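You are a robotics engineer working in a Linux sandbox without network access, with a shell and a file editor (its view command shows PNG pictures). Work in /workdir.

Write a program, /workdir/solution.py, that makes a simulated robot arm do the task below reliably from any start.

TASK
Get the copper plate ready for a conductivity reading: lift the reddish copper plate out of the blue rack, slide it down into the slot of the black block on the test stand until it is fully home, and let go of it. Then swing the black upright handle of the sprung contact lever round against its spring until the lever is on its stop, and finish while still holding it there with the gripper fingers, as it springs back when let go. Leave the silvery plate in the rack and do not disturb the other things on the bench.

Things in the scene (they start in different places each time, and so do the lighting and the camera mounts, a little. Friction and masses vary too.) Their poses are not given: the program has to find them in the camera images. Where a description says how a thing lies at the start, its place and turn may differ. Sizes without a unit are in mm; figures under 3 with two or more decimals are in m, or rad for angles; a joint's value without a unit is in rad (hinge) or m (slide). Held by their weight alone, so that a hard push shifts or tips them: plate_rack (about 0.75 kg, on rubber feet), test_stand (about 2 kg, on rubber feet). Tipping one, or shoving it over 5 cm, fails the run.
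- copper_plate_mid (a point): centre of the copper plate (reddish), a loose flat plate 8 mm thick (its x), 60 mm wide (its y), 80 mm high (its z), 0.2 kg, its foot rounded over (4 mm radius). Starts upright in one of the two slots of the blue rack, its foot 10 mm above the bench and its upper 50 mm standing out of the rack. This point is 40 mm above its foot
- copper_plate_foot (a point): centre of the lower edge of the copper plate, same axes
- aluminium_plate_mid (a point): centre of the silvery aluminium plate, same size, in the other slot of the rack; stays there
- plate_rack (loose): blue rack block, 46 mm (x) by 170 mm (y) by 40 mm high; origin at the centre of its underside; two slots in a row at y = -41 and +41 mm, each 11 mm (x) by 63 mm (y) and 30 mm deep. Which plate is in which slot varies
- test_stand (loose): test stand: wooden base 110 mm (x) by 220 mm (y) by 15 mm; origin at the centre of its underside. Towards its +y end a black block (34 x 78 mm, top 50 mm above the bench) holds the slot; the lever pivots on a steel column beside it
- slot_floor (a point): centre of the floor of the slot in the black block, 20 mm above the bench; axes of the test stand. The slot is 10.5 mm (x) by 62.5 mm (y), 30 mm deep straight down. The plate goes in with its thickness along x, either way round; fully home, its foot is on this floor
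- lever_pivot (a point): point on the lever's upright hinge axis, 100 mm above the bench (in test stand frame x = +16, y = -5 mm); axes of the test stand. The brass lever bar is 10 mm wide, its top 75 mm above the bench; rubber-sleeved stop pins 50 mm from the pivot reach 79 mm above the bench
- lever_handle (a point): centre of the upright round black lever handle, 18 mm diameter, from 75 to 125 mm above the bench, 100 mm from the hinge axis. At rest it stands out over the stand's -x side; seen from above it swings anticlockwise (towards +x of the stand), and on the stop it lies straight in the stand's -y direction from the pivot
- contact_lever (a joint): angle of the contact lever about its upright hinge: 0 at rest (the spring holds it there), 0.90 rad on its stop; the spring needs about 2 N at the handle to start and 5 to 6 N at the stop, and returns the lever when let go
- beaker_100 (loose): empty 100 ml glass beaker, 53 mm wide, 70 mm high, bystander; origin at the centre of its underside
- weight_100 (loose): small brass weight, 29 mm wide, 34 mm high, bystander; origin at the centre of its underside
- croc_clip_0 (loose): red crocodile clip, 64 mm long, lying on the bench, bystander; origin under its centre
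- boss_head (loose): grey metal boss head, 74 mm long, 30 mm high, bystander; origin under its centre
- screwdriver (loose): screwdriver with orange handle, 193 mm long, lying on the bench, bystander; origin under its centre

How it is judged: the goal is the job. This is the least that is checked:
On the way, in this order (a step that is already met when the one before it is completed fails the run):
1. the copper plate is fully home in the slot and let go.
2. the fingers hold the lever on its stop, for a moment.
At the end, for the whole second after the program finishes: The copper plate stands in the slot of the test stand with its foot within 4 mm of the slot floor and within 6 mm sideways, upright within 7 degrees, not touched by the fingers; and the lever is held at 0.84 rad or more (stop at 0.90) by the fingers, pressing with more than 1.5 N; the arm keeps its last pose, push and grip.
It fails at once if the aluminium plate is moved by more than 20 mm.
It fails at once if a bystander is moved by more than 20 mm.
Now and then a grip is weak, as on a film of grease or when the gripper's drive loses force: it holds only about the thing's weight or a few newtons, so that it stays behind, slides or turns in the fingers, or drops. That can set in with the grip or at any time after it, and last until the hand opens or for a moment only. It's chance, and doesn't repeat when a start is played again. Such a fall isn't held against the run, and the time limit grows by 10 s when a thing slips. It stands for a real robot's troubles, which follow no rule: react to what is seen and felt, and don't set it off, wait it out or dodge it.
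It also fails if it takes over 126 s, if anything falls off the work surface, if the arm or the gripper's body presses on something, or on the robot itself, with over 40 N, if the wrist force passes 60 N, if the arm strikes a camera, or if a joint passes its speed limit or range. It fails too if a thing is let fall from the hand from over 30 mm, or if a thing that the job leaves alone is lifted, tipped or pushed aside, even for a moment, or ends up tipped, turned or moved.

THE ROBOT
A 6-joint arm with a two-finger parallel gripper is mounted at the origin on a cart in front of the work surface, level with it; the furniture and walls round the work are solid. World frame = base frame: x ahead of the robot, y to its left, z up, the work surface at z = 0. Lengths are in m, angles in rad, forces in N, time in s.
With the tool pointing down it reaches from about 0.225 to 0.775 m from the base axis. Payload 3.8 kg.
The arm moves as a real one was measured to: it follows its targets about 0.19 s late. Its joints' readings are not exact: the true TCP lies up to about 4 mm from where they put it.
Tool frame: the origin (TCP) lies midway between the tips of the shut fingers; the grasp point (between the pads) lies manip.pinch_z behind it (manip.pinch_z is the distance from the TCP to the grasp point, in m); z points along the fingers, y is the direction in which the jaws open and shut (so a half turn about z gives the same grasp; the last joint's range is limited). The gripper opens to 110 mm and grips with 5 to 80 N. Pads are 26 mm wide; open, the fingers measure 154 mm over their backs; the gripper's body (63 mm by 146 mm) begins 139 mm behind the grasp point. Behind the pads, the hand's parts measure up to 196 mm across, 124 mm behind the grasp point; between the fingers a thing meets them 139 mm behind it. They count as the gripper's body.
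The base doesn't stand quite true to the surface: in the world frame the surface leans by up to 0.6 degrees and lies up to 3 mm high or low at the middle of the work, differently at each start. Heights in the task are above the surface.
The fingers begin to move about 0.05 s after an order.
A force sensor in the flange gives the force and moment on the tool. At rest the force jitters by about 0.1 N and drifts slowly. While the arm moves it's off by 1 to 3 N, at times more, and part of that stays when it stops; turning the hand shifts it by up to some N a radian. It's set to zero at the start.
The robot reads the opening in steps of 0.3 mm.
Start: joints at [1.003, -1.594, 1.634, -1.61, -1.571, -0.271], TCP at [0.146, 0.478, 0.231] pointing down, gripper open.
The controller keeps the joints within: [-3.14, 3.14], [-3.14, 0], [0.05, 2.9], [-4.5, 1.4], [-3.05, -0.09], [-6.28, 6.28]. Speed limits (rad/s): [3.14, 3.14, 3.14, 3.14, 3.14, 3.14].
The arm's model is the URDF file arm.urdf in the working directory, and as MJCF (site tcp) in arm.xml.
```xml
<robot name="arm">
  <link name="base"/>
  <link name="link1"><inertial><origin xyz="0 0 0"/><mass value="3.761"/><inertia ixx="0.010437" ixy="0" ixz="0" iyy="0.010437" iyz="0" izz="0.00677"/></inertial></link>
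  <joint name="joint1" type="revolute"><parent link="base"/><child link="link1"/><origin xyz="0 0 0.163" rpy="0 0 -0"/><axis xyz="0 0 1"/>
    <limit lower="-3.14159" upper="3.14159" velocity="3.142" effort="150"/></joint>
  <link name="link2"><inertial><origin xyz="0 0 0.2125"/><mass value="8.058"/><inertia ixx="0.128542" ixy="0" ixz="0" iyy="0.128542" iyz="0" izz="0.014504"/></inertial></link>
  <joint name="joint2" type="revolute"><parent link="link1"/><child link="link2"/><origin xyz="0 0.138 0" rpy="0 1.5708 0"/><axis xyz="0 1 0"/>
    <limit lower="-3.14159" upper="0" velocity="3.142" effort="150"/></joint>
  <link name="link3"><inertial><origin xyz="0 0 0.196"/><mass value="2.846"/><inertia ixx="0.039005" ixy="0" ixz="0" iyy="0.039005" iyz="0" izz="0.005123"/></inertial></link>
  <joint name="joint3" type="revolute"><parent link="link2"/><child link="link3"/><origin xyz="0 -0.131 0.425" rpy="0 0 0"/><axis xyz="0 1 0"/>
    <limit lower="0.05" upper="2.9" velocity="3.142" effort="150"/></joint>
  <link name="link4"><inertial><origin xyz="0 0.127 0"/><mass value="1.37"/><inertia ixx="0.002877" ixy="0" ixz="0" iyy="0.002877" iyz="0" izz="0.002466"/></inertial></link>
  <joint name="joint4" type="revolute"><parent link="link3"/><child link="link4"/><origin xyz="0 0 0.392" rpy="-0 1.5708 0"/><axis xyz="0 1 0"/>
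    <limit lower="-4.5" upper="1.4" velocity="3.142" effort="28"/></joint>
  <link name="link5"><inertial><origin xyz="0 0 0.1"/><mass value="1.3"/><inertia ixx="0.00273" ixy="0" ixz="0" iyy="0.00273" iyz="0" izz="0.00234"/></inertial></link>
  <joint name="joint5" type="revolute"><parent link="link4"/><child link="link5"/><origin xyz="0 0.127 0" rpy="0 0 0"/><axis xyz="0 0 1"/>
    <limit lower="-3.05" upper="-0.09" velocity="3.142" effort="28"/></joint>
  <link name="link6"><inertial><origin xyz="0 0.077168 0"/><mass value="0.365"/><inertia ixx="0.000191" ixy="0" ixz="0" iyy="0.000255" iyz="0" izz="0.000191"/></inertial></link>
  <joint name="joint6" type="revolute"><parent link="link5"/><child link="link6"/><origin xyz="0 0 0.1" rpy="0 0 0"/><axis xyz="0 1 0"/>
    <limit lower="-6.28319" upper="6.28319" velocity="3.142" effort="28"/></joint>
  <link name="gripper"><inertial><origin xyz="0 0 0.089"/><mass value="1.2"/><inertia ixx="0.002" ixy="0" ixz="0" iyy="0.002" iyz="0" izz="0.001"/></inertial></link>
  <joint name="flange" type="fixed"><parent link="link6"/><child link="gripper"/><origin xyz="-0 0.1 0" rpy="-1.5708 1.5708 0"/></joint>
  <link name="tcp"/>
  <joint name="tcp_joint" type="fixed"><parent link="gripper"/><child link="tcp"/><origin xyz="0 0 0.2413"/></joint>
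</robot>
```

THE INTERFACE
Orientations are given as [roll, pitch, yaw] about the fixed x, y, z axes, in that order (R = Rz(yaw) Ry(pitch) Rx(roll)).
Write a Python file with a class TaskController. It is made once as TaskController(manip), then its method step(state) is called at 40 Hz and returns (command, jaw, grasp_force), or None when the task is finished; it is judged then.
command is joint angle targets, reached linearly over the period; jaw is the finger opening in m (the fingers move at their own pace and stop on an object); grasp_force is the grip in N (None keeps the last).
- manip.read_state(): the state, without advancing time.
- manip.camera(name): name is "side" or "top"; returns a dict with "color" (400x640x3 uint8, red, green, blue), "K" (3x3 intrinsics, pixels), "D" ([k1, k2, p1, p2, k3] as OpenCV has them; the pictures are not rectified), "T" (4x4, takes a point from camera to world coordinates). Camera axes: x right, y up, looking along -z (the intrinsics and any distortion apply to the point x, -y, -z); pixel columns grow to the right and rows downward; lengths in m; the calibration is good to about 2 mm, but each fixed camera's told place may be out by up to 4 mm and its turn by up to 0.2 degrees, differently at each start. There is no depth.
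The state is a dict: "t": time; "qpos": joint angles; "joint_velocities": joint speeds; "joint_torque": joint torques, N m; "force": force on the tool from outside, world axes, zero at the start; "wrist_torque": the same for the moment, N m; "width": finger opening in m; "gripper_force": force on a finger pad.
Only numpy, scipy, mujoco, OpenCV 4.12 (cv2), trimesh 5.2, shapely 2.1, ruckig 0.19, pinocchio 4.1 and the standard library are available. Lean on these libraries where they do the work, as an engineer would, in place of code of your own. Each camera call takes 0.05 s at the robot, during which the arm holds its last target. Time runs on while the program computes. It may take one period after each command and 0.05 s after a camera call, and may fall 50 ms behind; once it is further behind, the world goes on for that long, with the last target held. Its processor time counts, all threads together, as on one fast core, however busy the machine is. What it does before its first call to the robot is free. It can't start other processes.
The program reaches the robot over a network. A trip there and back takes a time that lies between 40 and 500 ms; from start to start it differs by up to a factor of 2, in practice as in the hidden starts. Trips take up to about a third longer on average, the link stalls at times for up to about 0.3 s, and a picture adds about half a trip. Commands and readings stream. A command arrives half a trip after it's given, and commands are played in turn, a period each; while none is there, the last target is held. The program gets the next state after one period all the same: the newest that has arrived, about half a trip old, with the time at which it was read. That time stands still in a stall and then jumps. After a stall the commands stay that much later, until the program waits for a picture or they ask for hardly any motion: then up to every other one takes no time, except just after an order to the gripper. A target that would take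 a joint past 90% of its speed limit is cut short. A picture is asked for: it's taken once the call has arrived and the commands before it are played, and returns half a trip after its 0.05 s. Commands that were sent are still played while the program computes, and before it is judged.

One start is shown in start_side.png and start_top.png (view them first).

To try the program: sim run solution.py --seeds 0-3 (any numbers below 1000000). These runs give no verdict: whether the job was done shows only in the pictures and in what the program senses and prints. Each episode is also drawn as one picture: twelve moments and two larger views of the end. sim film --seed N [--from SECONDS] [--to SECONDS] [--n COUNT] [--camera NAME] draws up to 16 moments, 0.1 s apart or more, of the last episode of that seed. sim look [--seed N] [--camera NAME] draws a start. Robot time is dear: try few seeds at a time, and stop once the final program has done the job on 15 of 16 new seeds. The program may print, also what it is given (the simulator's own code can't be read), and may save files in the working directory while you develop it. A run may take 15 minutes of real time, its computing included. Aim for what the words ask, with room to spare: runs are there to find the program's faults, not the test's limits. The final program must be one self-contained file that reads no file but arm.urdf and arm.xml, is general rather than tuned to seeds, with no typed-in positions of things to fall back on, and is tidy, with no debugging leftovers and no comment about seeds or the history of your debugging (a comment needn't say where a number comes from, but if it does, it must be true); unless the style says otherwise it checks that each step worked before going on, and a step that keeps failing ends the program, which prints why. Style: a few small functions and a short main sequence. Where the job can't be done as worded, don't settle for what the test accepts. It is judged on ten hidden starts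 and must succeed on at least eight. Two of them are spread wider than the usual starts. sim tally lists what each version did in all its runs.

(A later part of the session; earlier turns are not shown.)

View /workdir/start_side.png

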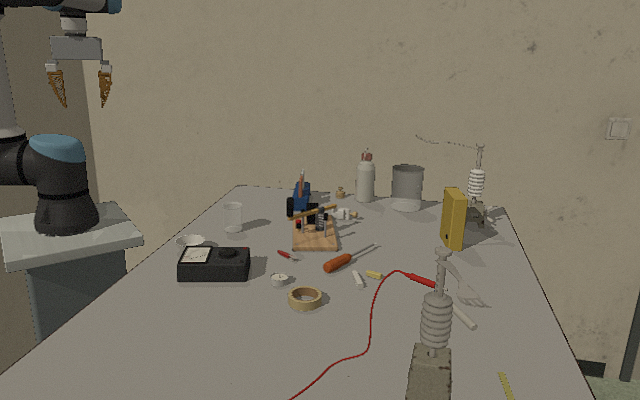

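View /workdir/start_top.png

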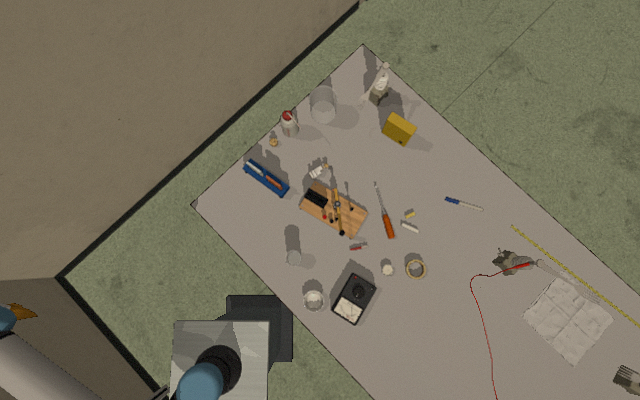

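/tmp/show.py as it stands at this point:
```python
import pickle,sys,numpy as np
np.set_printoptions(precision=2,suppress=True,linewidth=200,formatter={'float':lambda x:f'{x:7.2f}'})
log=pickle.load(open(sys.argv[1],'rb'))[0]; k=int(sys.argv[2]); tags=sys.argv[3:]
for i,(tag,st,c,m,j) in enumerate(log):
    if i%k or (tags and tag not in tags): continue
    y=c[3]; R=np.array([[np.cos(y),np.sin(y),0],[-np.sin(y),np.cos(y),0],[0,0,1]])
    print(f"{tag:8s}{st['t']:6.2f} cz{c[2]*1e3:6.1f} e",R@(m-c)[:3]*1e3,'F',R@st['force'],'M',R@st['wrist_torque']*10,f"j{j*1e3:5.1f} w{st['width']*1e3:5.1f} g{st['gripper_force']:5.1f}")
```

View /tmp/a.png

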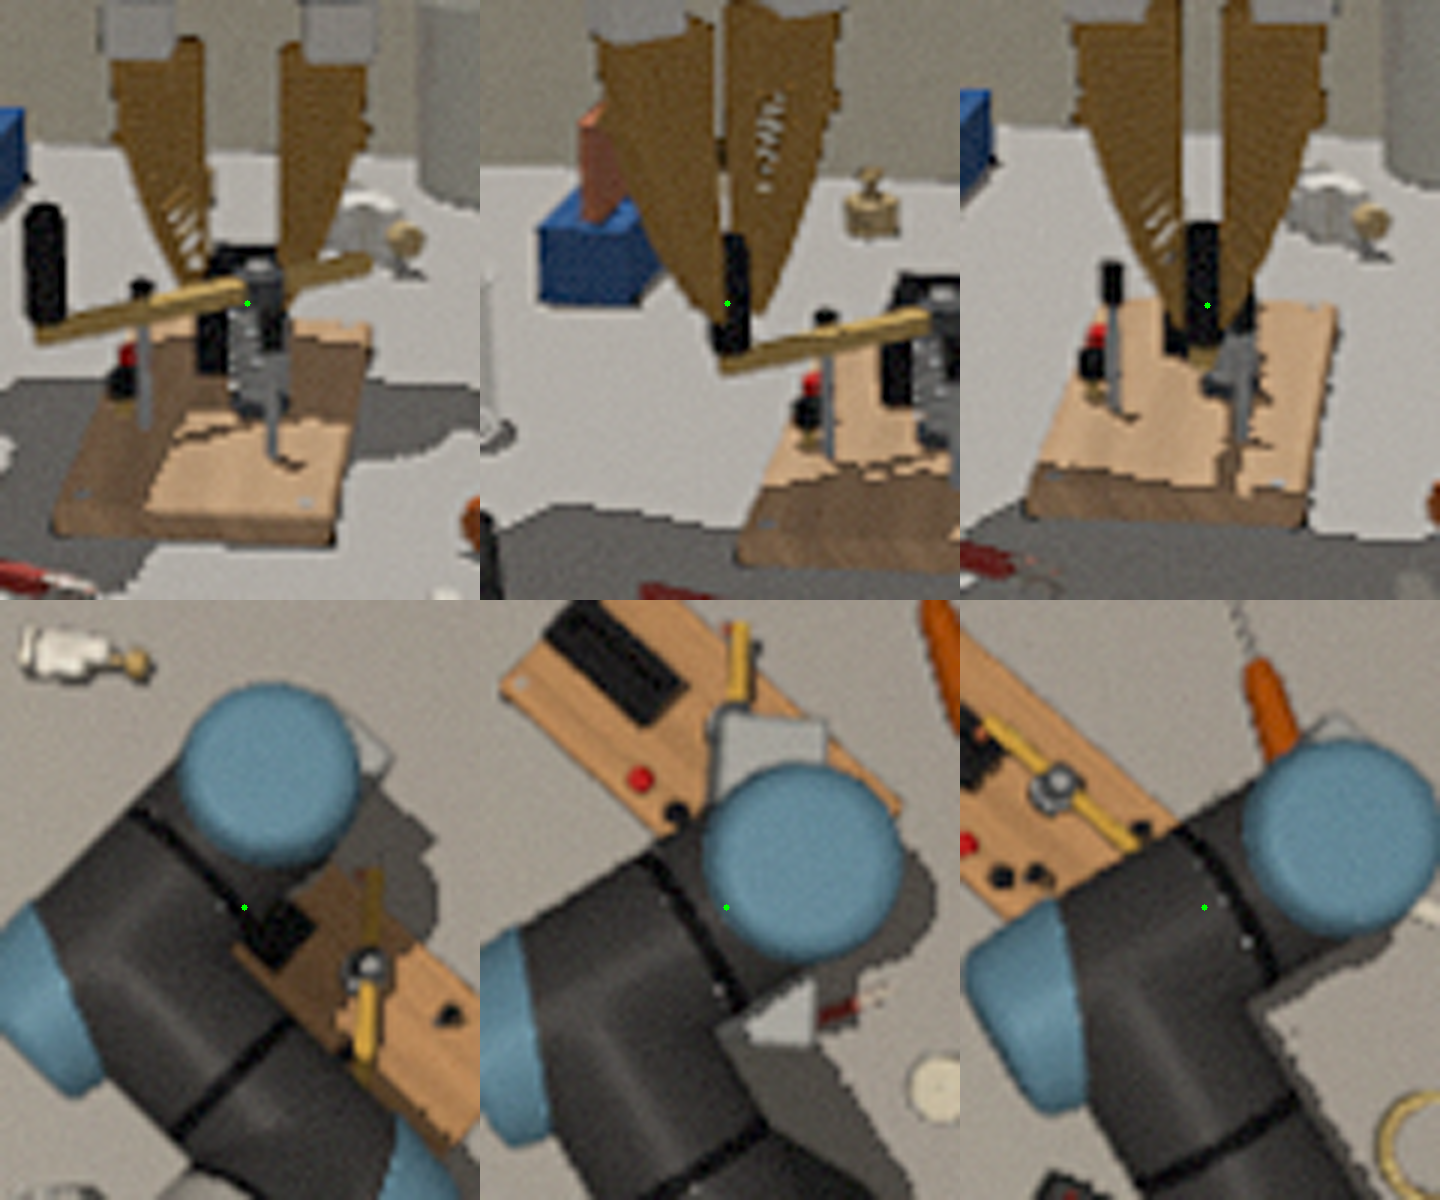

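```bash
cd /workdir; cat > solution.py <<'E'
"""Move the copper plate from its rack into the test stand, then hold the contact lever on its stop."""
import itertools
from collections import deque

import cv2
import mujoco
import numpy as np
from scipy.optimize import least_squares
from scipy.spatial.transform import Rotation
from scipy.special import expit

DT = 0.025
LAG = 0.9
TCP_LENGTH = 0.2413

STAND = (0.110, 0.220, 0.015)
RACK = (0.046, 0.170, 0.040)
BLOCK = (0.034, 0.078, 0.035)
PLATE = (0.008, 0.060, 0.080)
RACK_SLOTS = ((0, -0.041), (0, 0.041))
SLOT = (0, 0.070)
PIVOT = (0.016, -0.005)
LEVER_LENGTH, LEVER_STOP = 0.100, 0.90
HANDLE_WIDTH = 0.0164
RACK_FLOOR, SLOT_FLOOR, BLOCK_TOP = 0.010, 0.020, 0.050

GRASP_Z = 0.052
FOOT_DEPTH = GRASP_Z - RACK_FLOOR
TRAVEL_Z = 0.180
HANDLE_Z = 0.092


class Failure(Exception):
    """A step did not work."""


def heading(yaw):
    return np.array([np.cos(yaw), np.sin(yaw)])


def place(pose, xy):
    return pose[:2] + heading(pose[2]) * xy[0] + heading(pose[2] + np.pi / 2) * xy[1]


def box(pose, size, xy, z):
    return np.array([[*place(pose, (xy[0] + i * size[0], xy[1] + j * size[1])), z + k * size[2]]
                     for i, j, k in itertools.product((-0.5, 0.5), (-0.5, 0.5), (0, 1))])


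def nearest_grasp(yaw, reference):
    return reference + (yaw - reference + np.pi / 2) % np.pi - np.pi / 2


class Picture:
    def __init__(self, manip, name):
        self.shot = manip.camera(name)
        rgb = self.shot["color"].astype(np.float32)
        rows, cols = rgb.shape[:2]
        rgb /= np.median(rgb[rows // 3:-rows // 3, cols // 3:-cols // 3], axis=(0, 1))
        red, green, blue = np.moveaxis(rgb / (rgb.mean(2, keepdims=True) + 0.1), 2, 0)
        self.warmth = red - blue
        self.redness = red - 2 * green + blue
        self.pixels = np.dstack(np.meshgrid(np.arange(cols), np.arange(rows)))

    def project(self, points):
        T = self.shot["T"]
        local = (points - T[:3, 3]) @ T[:3, :3] * [1, -1, -1]
        return cv2.projectPoints(local, np.zeros(3), np.zeros(3), self.shot["K"], np.float64(self.shot["D"]))[0][:, 0]

    def inside(self, corners, pixels=None):
        uv = self.project(corners)
        hull = uv[cv2.convexHull(np.float32(uv), returnPoints=False)[:, 0]]
        edges = np.roll(hull, -1, 0) - hull
        normals = edges[:, ::-1] * [-1, 1] / np.linalg.norm(edges, axis=1, keepdims=True)
        return ((self.pixels if pixels is None else pixels) @ normals.T - (hull * normals).sum(1)).min(-1)


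def search_rectangle(picture, colour, size, name):
    cell = 0.004
    x, y = np.meshgrid(np.arange(0, 0.95, cell), np.arange(-0.9, 0.9, cell))
    uv = picture.project(np.c_[x.ravel(), y.ravel(), np.full(x.size, size[2] / 2)])
    plan = cv2.remap(np.float32(colour > 0.3), np.float32(uv).reshape(*x.shape, 2), None, cv2.INTER_LINEAR)
    reachable = (np.hypot(x, y) > 0.2) & (np.hypot(x, y) < 0.85)
    offsets = np.dstack(np.meshgrid(*[np.arange(-35, 36) * cell] * 2))
    best = (0, None)
    for yaw in np.radians(np.arange(0, 180, 3)):
        beyond = np.maximum(abs(offsets @ heading(yaw)) - size[0] / 2,
                            abs(offsets @ heading(yaw + np.pi / 2)) - size[1] / 2)
        body, rim = beyond < 0, (beyond > 0) & (beyond < 0.012)
        score = cv2.filter2D(plan, -1, body / body.sum() - rim / rim.sum()) * reachable
        i = score.argmax()
        if score.flat[i] > best[0]:
            best = (score.flat[i], np.array([x.flat[i], y.flat[i], yaw]))
    print(name, best[0])
    if best[0] < 0.45:
        raise Failure(f"the {name} is not to be seen")
    return best[1]


def fit_outline(picture, colour, size, pose, hidden=False):
    depth = picture.inside(box(pose, size, (0, 0), 0))
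    band = (abs(depth) < 4) & np.logical_not(hidden)
    cover = np.clip(colour[band] / np.median(colour[band & (depth > 1.5)]), 0, 1)
    pixels = picture.pixels[band]
    fit = least_squares(lambda p: expit((picture.inside(box(p[:3], size, (0, 0), 0), pixels) + p[3]) / 0.3) - cover,
                        [*pose, 0], x_scale=[0.003, 0.003, 0.03, 1], loss="soft_l1", f_scale=0.2)
    return fit.x[:3]


def survey(top):
    stand = search_rectangle(top, top.warmth, STAND, "test stand")
    block = lambda pose: top.inside(box(pose, BLOCK, SLOT, STAND[2]))
    stand = min((stand, stand - [0, 0, np.pi]), key=lambda pose: top.warmth[block(pose) > 0].mean())
    stand = fit_outline(top, top.warmth, STAND, stand, hidden=block(stand) > -2)
    rack = fit_outline(top, -top.warmth, RACK, search_rectangle(top, -top.warmth, RACK, "rack"))
    warmth = [top.warmth[top.inside(box(rack, (*PLATE[:2], 0.05), xy, RACK[2])) > 0].mean() for xy in RACK_SLOTS]
    if np.ptp(warmth) < 0.2:
        raise Failure("the copper plate is not to be seen in the rack")
    return stand, np.r_[place(rack, RACK_SLOTS[np.argmax(warmth)]), rack[2]]


class Arm:
    def __init__(self):
        self.model = mujoco.MjModel.from_xml_path("arm.xml")
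        self.data = mujoco.MjData(self.model)
        self.states = deque(maxlen=6)
        self.q = self.pose = None
        self.jaw, self.grip = 0.066, 20.0

    def read(self, state):
        self.states.append(state)
        if self.q is None:
            self.q = np.array(state["qpos"])
            position, rotation = self.frame(self.q)
            self.pose = np.r_[position, np.arctan2(rotation[1, 1], rotation[0, 1])]

    def sensed(self, key):
        return np.mean([state[key] for state in self.states], axis=0)

    def frame(self, q):
        self.data.qpos[:] = q
        mujoco.mj_kinematics(self.model, self.data)
        mujoco.mj_comPos(self.model, self.data)
        return self.data.site_xpos[0].copy(), self.data.site_xmat[0].reshape(3, 3).copy()

    def position(self):
        return self.frame(self.sensed("qpos"))[0]

    def aim(self, pose):
        self.pose = np.array(pose)
        c, s = heading(pose[3])
        wanted = np.array([[-s, c, 0], [c, s, 0], [0, 0, -1]])
        jacobian = np.zeros((6, 6))
        for _ in range(3):
            position, rotation = self.frame(self.q)
            mujoco.mj_jacSite(self.model, self.data, jacobian[:3], jacobian[3:], 0)
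            error = np.r_[self.pose[:3] - position, Rotation.from_matrix(wanted @ rotation.T).as_rotvec()]
            self.q = self.q + np.linalg.solve(jacobian, error)

    def move(self, xy=None, z=None, yaw=None, speed=0.15):
        start = self.pose
        goal = np.r_[start[:2] if xy is None else xy, start[2] if z is None else z,
                     start[3] if yaw is None else nearest_grasp(yaw, start[3])]
        duration = max(0.3, np.linalg.norm((goal - start)[:3]) / speed, abs(goal[3] - start[3]) / 1.0)
        for u in ease(duration):
            self.aim(start + (goal - start) * u)
            yield

    def settle(self):
        yield from wait(LAG)
        for _ in range(int(2 / DT)):
            if abs(self.sensed("joint_velocities")).max() < 0.003:
                return
            yield

    def close(self, grip):
        self.grip = grip
        while self.jaw > 0:
            self.jaw = max(0, self.jaw - 0.04 * DT)
            yield
        yield from self.settle()

    def open(self, width):
        self.jaw = width
        yield from wait(0.4)

    def lower(self, z, speed):
        """Lower to z; True if something is met, in which case the arm backs off to a light touch."""
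        rest = self.sensed("force")[2]
        for _ in range(int(((self.pose[2] - z) / speed + LAG) / DT)):
            if self.sensed("force")[2] - rest > 2.5:
                self.aim(np.r_[self.pose[:2], self.position()[2] - 0.0005, self.pose[3]])
                yield from self.settle()
                return True
            self.aim(np.r_[self.pose[:2], max(z, self.pose[2] - speed * DT), self.pose[3]])
            yield
        return False


def wait(duration):
    yield from itertools.repeat(None, int(duration / DT))


def ease(duration):
    u = np.linspace(0, 1, int(duration / DT) + 1)[1:]
    return u ** 3 * (10 - 15 * u + 6 * u ** 2)


def handle_at(stand, angle, radius=LEVER_LENGTH):
    return place(stand, PIVOT) + radius * heading(stand[2] - np.pi / 2 - LEVER_STOP + angle)


def gauge(arm, size, name):
    yield from arm.close(5)
    axis, here, gap = heading(arm.pose[3]), arm.position()[:2], arm.sensed("width") - size
    if gap < -0.003:
        raise Failure(f"the {name} is not between the fingers")
    print(name, 'gap', gap, 'defl', (here - arm.pose[:2]) @ axis)
    return here + axis * np.sign((here - arm.pose[:2]) @ axis) * max(gap, 0) / 2


def calibrate(arm, stand):
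    across, along = heading(stand[2]), heading(stand[2] + np.pi / 2)
    slot, handle = place(stand, SLOT), handle_at(stand, 0)
    yield from arm.move(slot, TRAVEL_Z, stand[2], speed=0.35)
    yield from arm.move(z=0.035)
    offset = across * (((yield from gauge(arm, BLOCK[0] - 0.0005, "block")) - slot) @ across)
    yield from arm.open(0.066)
    yield from arm.move(z=0.145)
    yield from arm.move(handle + offset + 0.011 * along, yaw=stand[2] + np.pi / 2)
    yield from arm.move(z=HANDLE_Z)
    offset += along * (((yield from gauge(arm, HANDLE_WIDTH, "handle")) - handle) @ along)
    yield from arm.open(0.066)
    yield from arm.move(z=TRAVEL_Z)
    print('offset', offset @ across, offset @ along)
    return np.r_[offset, 0]


def holding(arm):
    return arm.states[-1]["width"] > PLATE[0] / 2


def pick(arm, plate):
    arm.jaw = 0.036
    yield from arm.move(plate[:2], TRAVEL_Z, plate[2], speed=0.25)
    yield from arm.move(z=GRASP_Z, speed=0.12)
    yield from arm.close(50)
    yield from arm.move(arm.position()[:2])
    yield from arm.move(z=TRAVEL_Z, speed=0.1)


def insert(arm, stand):
    slot, along = place(stand, SLOT), heading(stand[2] + np.pi / 2)
    mouth = BLOCK_TOP + FOOT_DEPTH
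    yield from arm.move(slot, yaw=stand[2], speed=0.2)
    yield from arm.move(z=mouth + 0.004, speed=0.1)
    for step in (0.0018, 0.0015, 0.0015, 0.0015, 0.0015):
        yield from arm.settle()
        if not holding(arm):
            raise Failure("the plate is lost")
        force, moment = arm.sensed("force"), arm.sensed("wrist_torque")
        if not (yield from arm.lower(mouth - 0.007, 0.002)):
            break
        force, moment = arm.sensed("force") - force, arm.sensed("wrist_torque") - moment
        moment -= np.cross([0, 0, -TCP_LENGTH - FOOT_DEPTH], force)
        side = moment[:2] @ heading(stand[2]) / force[2]
        print('blocked', arm.pose[2] - mouth, force, side)
        yield from arm.move(z=arm.pose[2] + 0.003)
        yield from arm.move(arm.pose[:2] - np.sign(side) * step * along)
    else:
        raise Failure("the plate does not enter the slot")
    floor = SLOT_FLOOR + FOOT_DEPTH
    if (yield from arm.lower(floor + 0.005, 0.006)) or not (yield from arm.lower(floor - 0.005, 0.002)):
        raise Failure("the plate does not meet the slot floor")
    print('floor', arm.pose[2] - floor)
    yield from arm.open(0.036)
    yield from arm.move(z=0.145, speed=0.1)


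def swing(arm, stand):
    arm.jaw = 0.045
    yield from arm.move(handle_at(stand, 0), yaw=stand[2] - LEVER_STOP)
    yield from arm.move(z=HANDLE_Z - 0.004, speed=0.1)
    yield from arm.close(10)
    pivot, yaw, radius = place(stand, PIVOT), arm.pose[3], LEVER_LENGTH

    def turn(angle):
        nonlocal radius
        radius += 0.1 * (np.linalg.norm(arm.position()[:2] - pivot) - radius)
        arm.aim(np.r_[handle_at(stand, angle, radius), arm.pose[2], yaw + angle])

    near = LEVER_STOP - 0.03
    for u in ease(4):
        turn(near * u)
        yield
    yield from arm.settle()
    push = lambda: arm.sensed("wrist_torque")[:2] @ heading(stand[2] + np.pi / 2) / TCP_LENGTH
    reached = lambda: (arm.position()[:2] - pivot) @ heading(stand[2]) / LEVER_LENGTH + LEVER_STOP
    spring, give = push(), near - reached()
    for angle in np.arange(near, LEVER_STOP + 0.05, 0.01 * DT):
        if push() - spring > 1.2:
            break
        turn(angle)
        yield
    else:
        raise Failure("the lever's stop is not felt")
    print('stop', angle, reached(), give, radius)
    turn(reached() + give + 0.002)
    yield from arm.settle()
    print('end', reached(), push() - spring, arm.sensed("width"))


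def job(arm, manip):
    stand, plate = survey(Picture(manip, "top"))
    print(stand, plate)
    offset = yield from calibrate(arm, stand)
    stand, plate = stand + offset, plate + offset
    yield from pick(arm, plate)
    yield from insert(arm, stand)
    yield from swing(arm, stand)


class TaskController:
    def __init__(self, manip):
        self.arm = Arm()
        self.job = job(self.arm, manip)

    def step(self, state):
        self.arm.read(state)
        try:
            next(self.job)
        except StopIteration:
            return None
        except Failure as reason:
            print(f"Stopped: {reason}.")
            return None
        return self.arm.q, self.arm.jaw, self.arm.grip
E
cat > mkdev.sh <<'E'
#!/bin/bash
# dev.py = solution.py + logging
cat solution.py - > dev.py <<'F'

import pickle, time
np.set_printoptions(precision=4, suppress=True)
_T = TaskController
class _M:
    def __init__(s, m): s.m = m; s.pics = []
    def camera(s, n):
        c = s.m.camera(n); s.pics.append((n, c, s.arm.pose.copy())); return c
    def __getattr__(s, k): return getattr(s.m, k)
class TaskController(_T):
    def __init__(s, manip):
        s.m = _M(manip); super().__init__(s.m); s.m.arm = s.arm; s.log = []
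        s.name = f"data/run_{time.time_ns() % 10**12}.pkl"
    def step(s, st):
        r = super().step(st)
        g, names = s.job, []
        while hasattr(g, 'gi_code'): names.append(g.gi_code.co_name); g = g.gi_yieldfrom
        s.log.append(('/'.join(names[1:3]), st, s.arm.pose.copy(), None, s.arm.jaw))
        if r is None or (st['t'] > 122 and len(s.log) % 80 == 0):
            if r is None:
                for n in ('side', 'top'): s.m.camera(n)
            pickle.dump((s.log, s.m.pics), open(s.name, 'wb')); print(s.name)
        return r
F
E
chmod +x mkdev.sh; ./mkdev.sh
cat > /tmp/show.py <<'E'
import pickle,sys,numpy as np
sys.path.insert(0,'/workdir'); import solution as S
A=S.Arm()
np.set_printoptions(precision=2,suppress=True,linewidth=200,formatter={'float':lambda x:f'{x:6.2f}'})
log=pickle.load(open(sys.argv[1],'rb'))[0]; k=int(sys.argv[2]); t0,t1=map(float,sys.argv[3:5])
for i,(tag,st,c,m,j) in enumerate(log):
    if i%k or not t0<=st['t']<=t1: continue
    m=A.frame(st['qpos'])[0]
    y=c[3]; R=np.array([[np.cos(y),np.sin(y),0],[-np.sin(y),np.cos(y),0],[0,0,1]])
    print(f"{tag:16s}{st['t']:6.2f} cz{c[2]*1e3:6.1f} e",R@(m-c[:3])*1e3,'F',R@st['force'],'M',R@st['wrist_torque']*10,f"j{j*1e3:5.1f} w{st['width']*1e3:5.1f} g{st['gripper_force']:5.1f}")
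E
sim run dev.py --seeds 0-3
```

```text
seed 0: ran (55.46 s, 0.65 s of it while the program computed)
  peaks (forces smoothed over 0.04 s; joint_speed as a share of its limit): {'wrist_N': 11.02, 'joint_speed': 0.57}
  printed:
    test stand 0.74337596
    rack 0.6728146
    [ 0.5182 -0.4266 -0.7417] [ 0.5434 -0.1306  2.3328]
    block gap 0.0009399999999999964 defl 0.0010462726070669785
    handle gap 0.025255999999999997 defl -0.0015488671397766534
    offset -0.0015162726070670008 -0.003176867139776662
    floor -0.001138035042593799
    stop 0.9102499999999956 0.8966061327878482 0.004748906415441789 0.10006486361308439
    end 0.8973347588925895 2.301870406199159 0.016072
    data/run_497589093662.pkl
seed 1: ran (25.05 s, 0.55 s of it while the program computed)
  peaks (forces smoothed over 0.04 s; joint_speed as a share of its limit): {'wrist_N': 8.34, 'joint_speed': 0.65}
  printed:
    test stand 0.7495388
    rack 0.6801713
    [ 0.4692 -0.3934 -0.1804] [ 0.5639 -0.1046  2.5335]
    block gap -4.400000000000931e-05 defl -0.0005743268364615634
    handle gap 0.0 defl -0.0011065403624621732
    offset 0.0005743268364615089 0.009893459637537804
    Stopped: the plate is lost.
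    data/run_497856413226.pkl
seed 2: ran (47.7 s, 0.62 s of it while the program computed)
  peaks (forces smoothed over 0.04 s; joint_speed as a share of its limit): {'wrist_N': 10.99, 'joint_speed': 0.67}
  printed:
    test stand 0.76693195
    rack 0.6497348
    [ 0.4634 -0.4357 -0.6968] [ 0.552  -0.1325  2.1769]
    block gap 0.0009399999999999964 defl 0.0010608007507794436
    handle gap 0.0019679999999999975 defl 0.0015477229284493917
    offset -0.0015308007507794084 0.008468277071550578
    blocked -0.0018357200724425093 [ 0.8922 -0.7285  4.0932] 0.00556191057287449
    blocked -0.0019149067029540778 [ 0.6592 -0.8577  4.425 ] 0.01229629350158261
    blocked -0.001965709020396722 [ 1.6061 -0.6947  4.0415] -0.03411640875192037
    blocked -0.0019269985511764232 [ 0.5883 -0.6967  4.1733] 0.009240804337994372
    blocked -0.0019387966418134284 [ 0.8489 -0.4378  4.7086] -0.01276143550462457
    Stopped: the plate does not enter the slot.
    data/run_497799629464.pkl
seed 3: ran (47.33 s, 0.77 s of it while the program computed)
  peaks (forces smoothed over 0.04 s; joint_speed as a share of its limit): {'wrist_N': 10.85, 'joint_speed': 0.59}
  printed:
    test stand 0.76287746
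    rack 0.6915921
    [ 0.4903 -0.3529 -0.3993] [ 0.5602 -0.1376  2.4563]
    block gap -4.400000000000931e-05 defl 0.0010774373016647285
    handle gap 0.0 defl -0.0011828105688301506
    offset -0.0010774373016647482 0.009817189431169838
    blocked -0.001607763403624618 [0.5832 0.6822 3.4208] -0.032754188285712
    blocked -0.002163190100669815 [1.9825 1.3252 3.1363] -0.020857085773576468
    blocked -0.003078261159072476 [ 2.8101 -0.8809  1.8646] 0.06567060074452456
    blocked -0.002426873792250761 [1.9525 1.2306 2.6894] 0.027744290710818104
    blocked -0.0016850365879004514 [0.835  0.3115 3.9196] -0.02183069568278159
    Stopped: the plate does not enter the slot.
    data/run_497586892923.pkl
seed 0 drawn, picture: /workdir/pics/film_14_0.png
seed 1 drawn, picture: /workdir/pics/film_14_1.png
seed 2 drawn, picture: /workdir/pics/film_14_2.png
seed 3 drawn, picture: /workdir/pics/film_14_3.png
4 run
```

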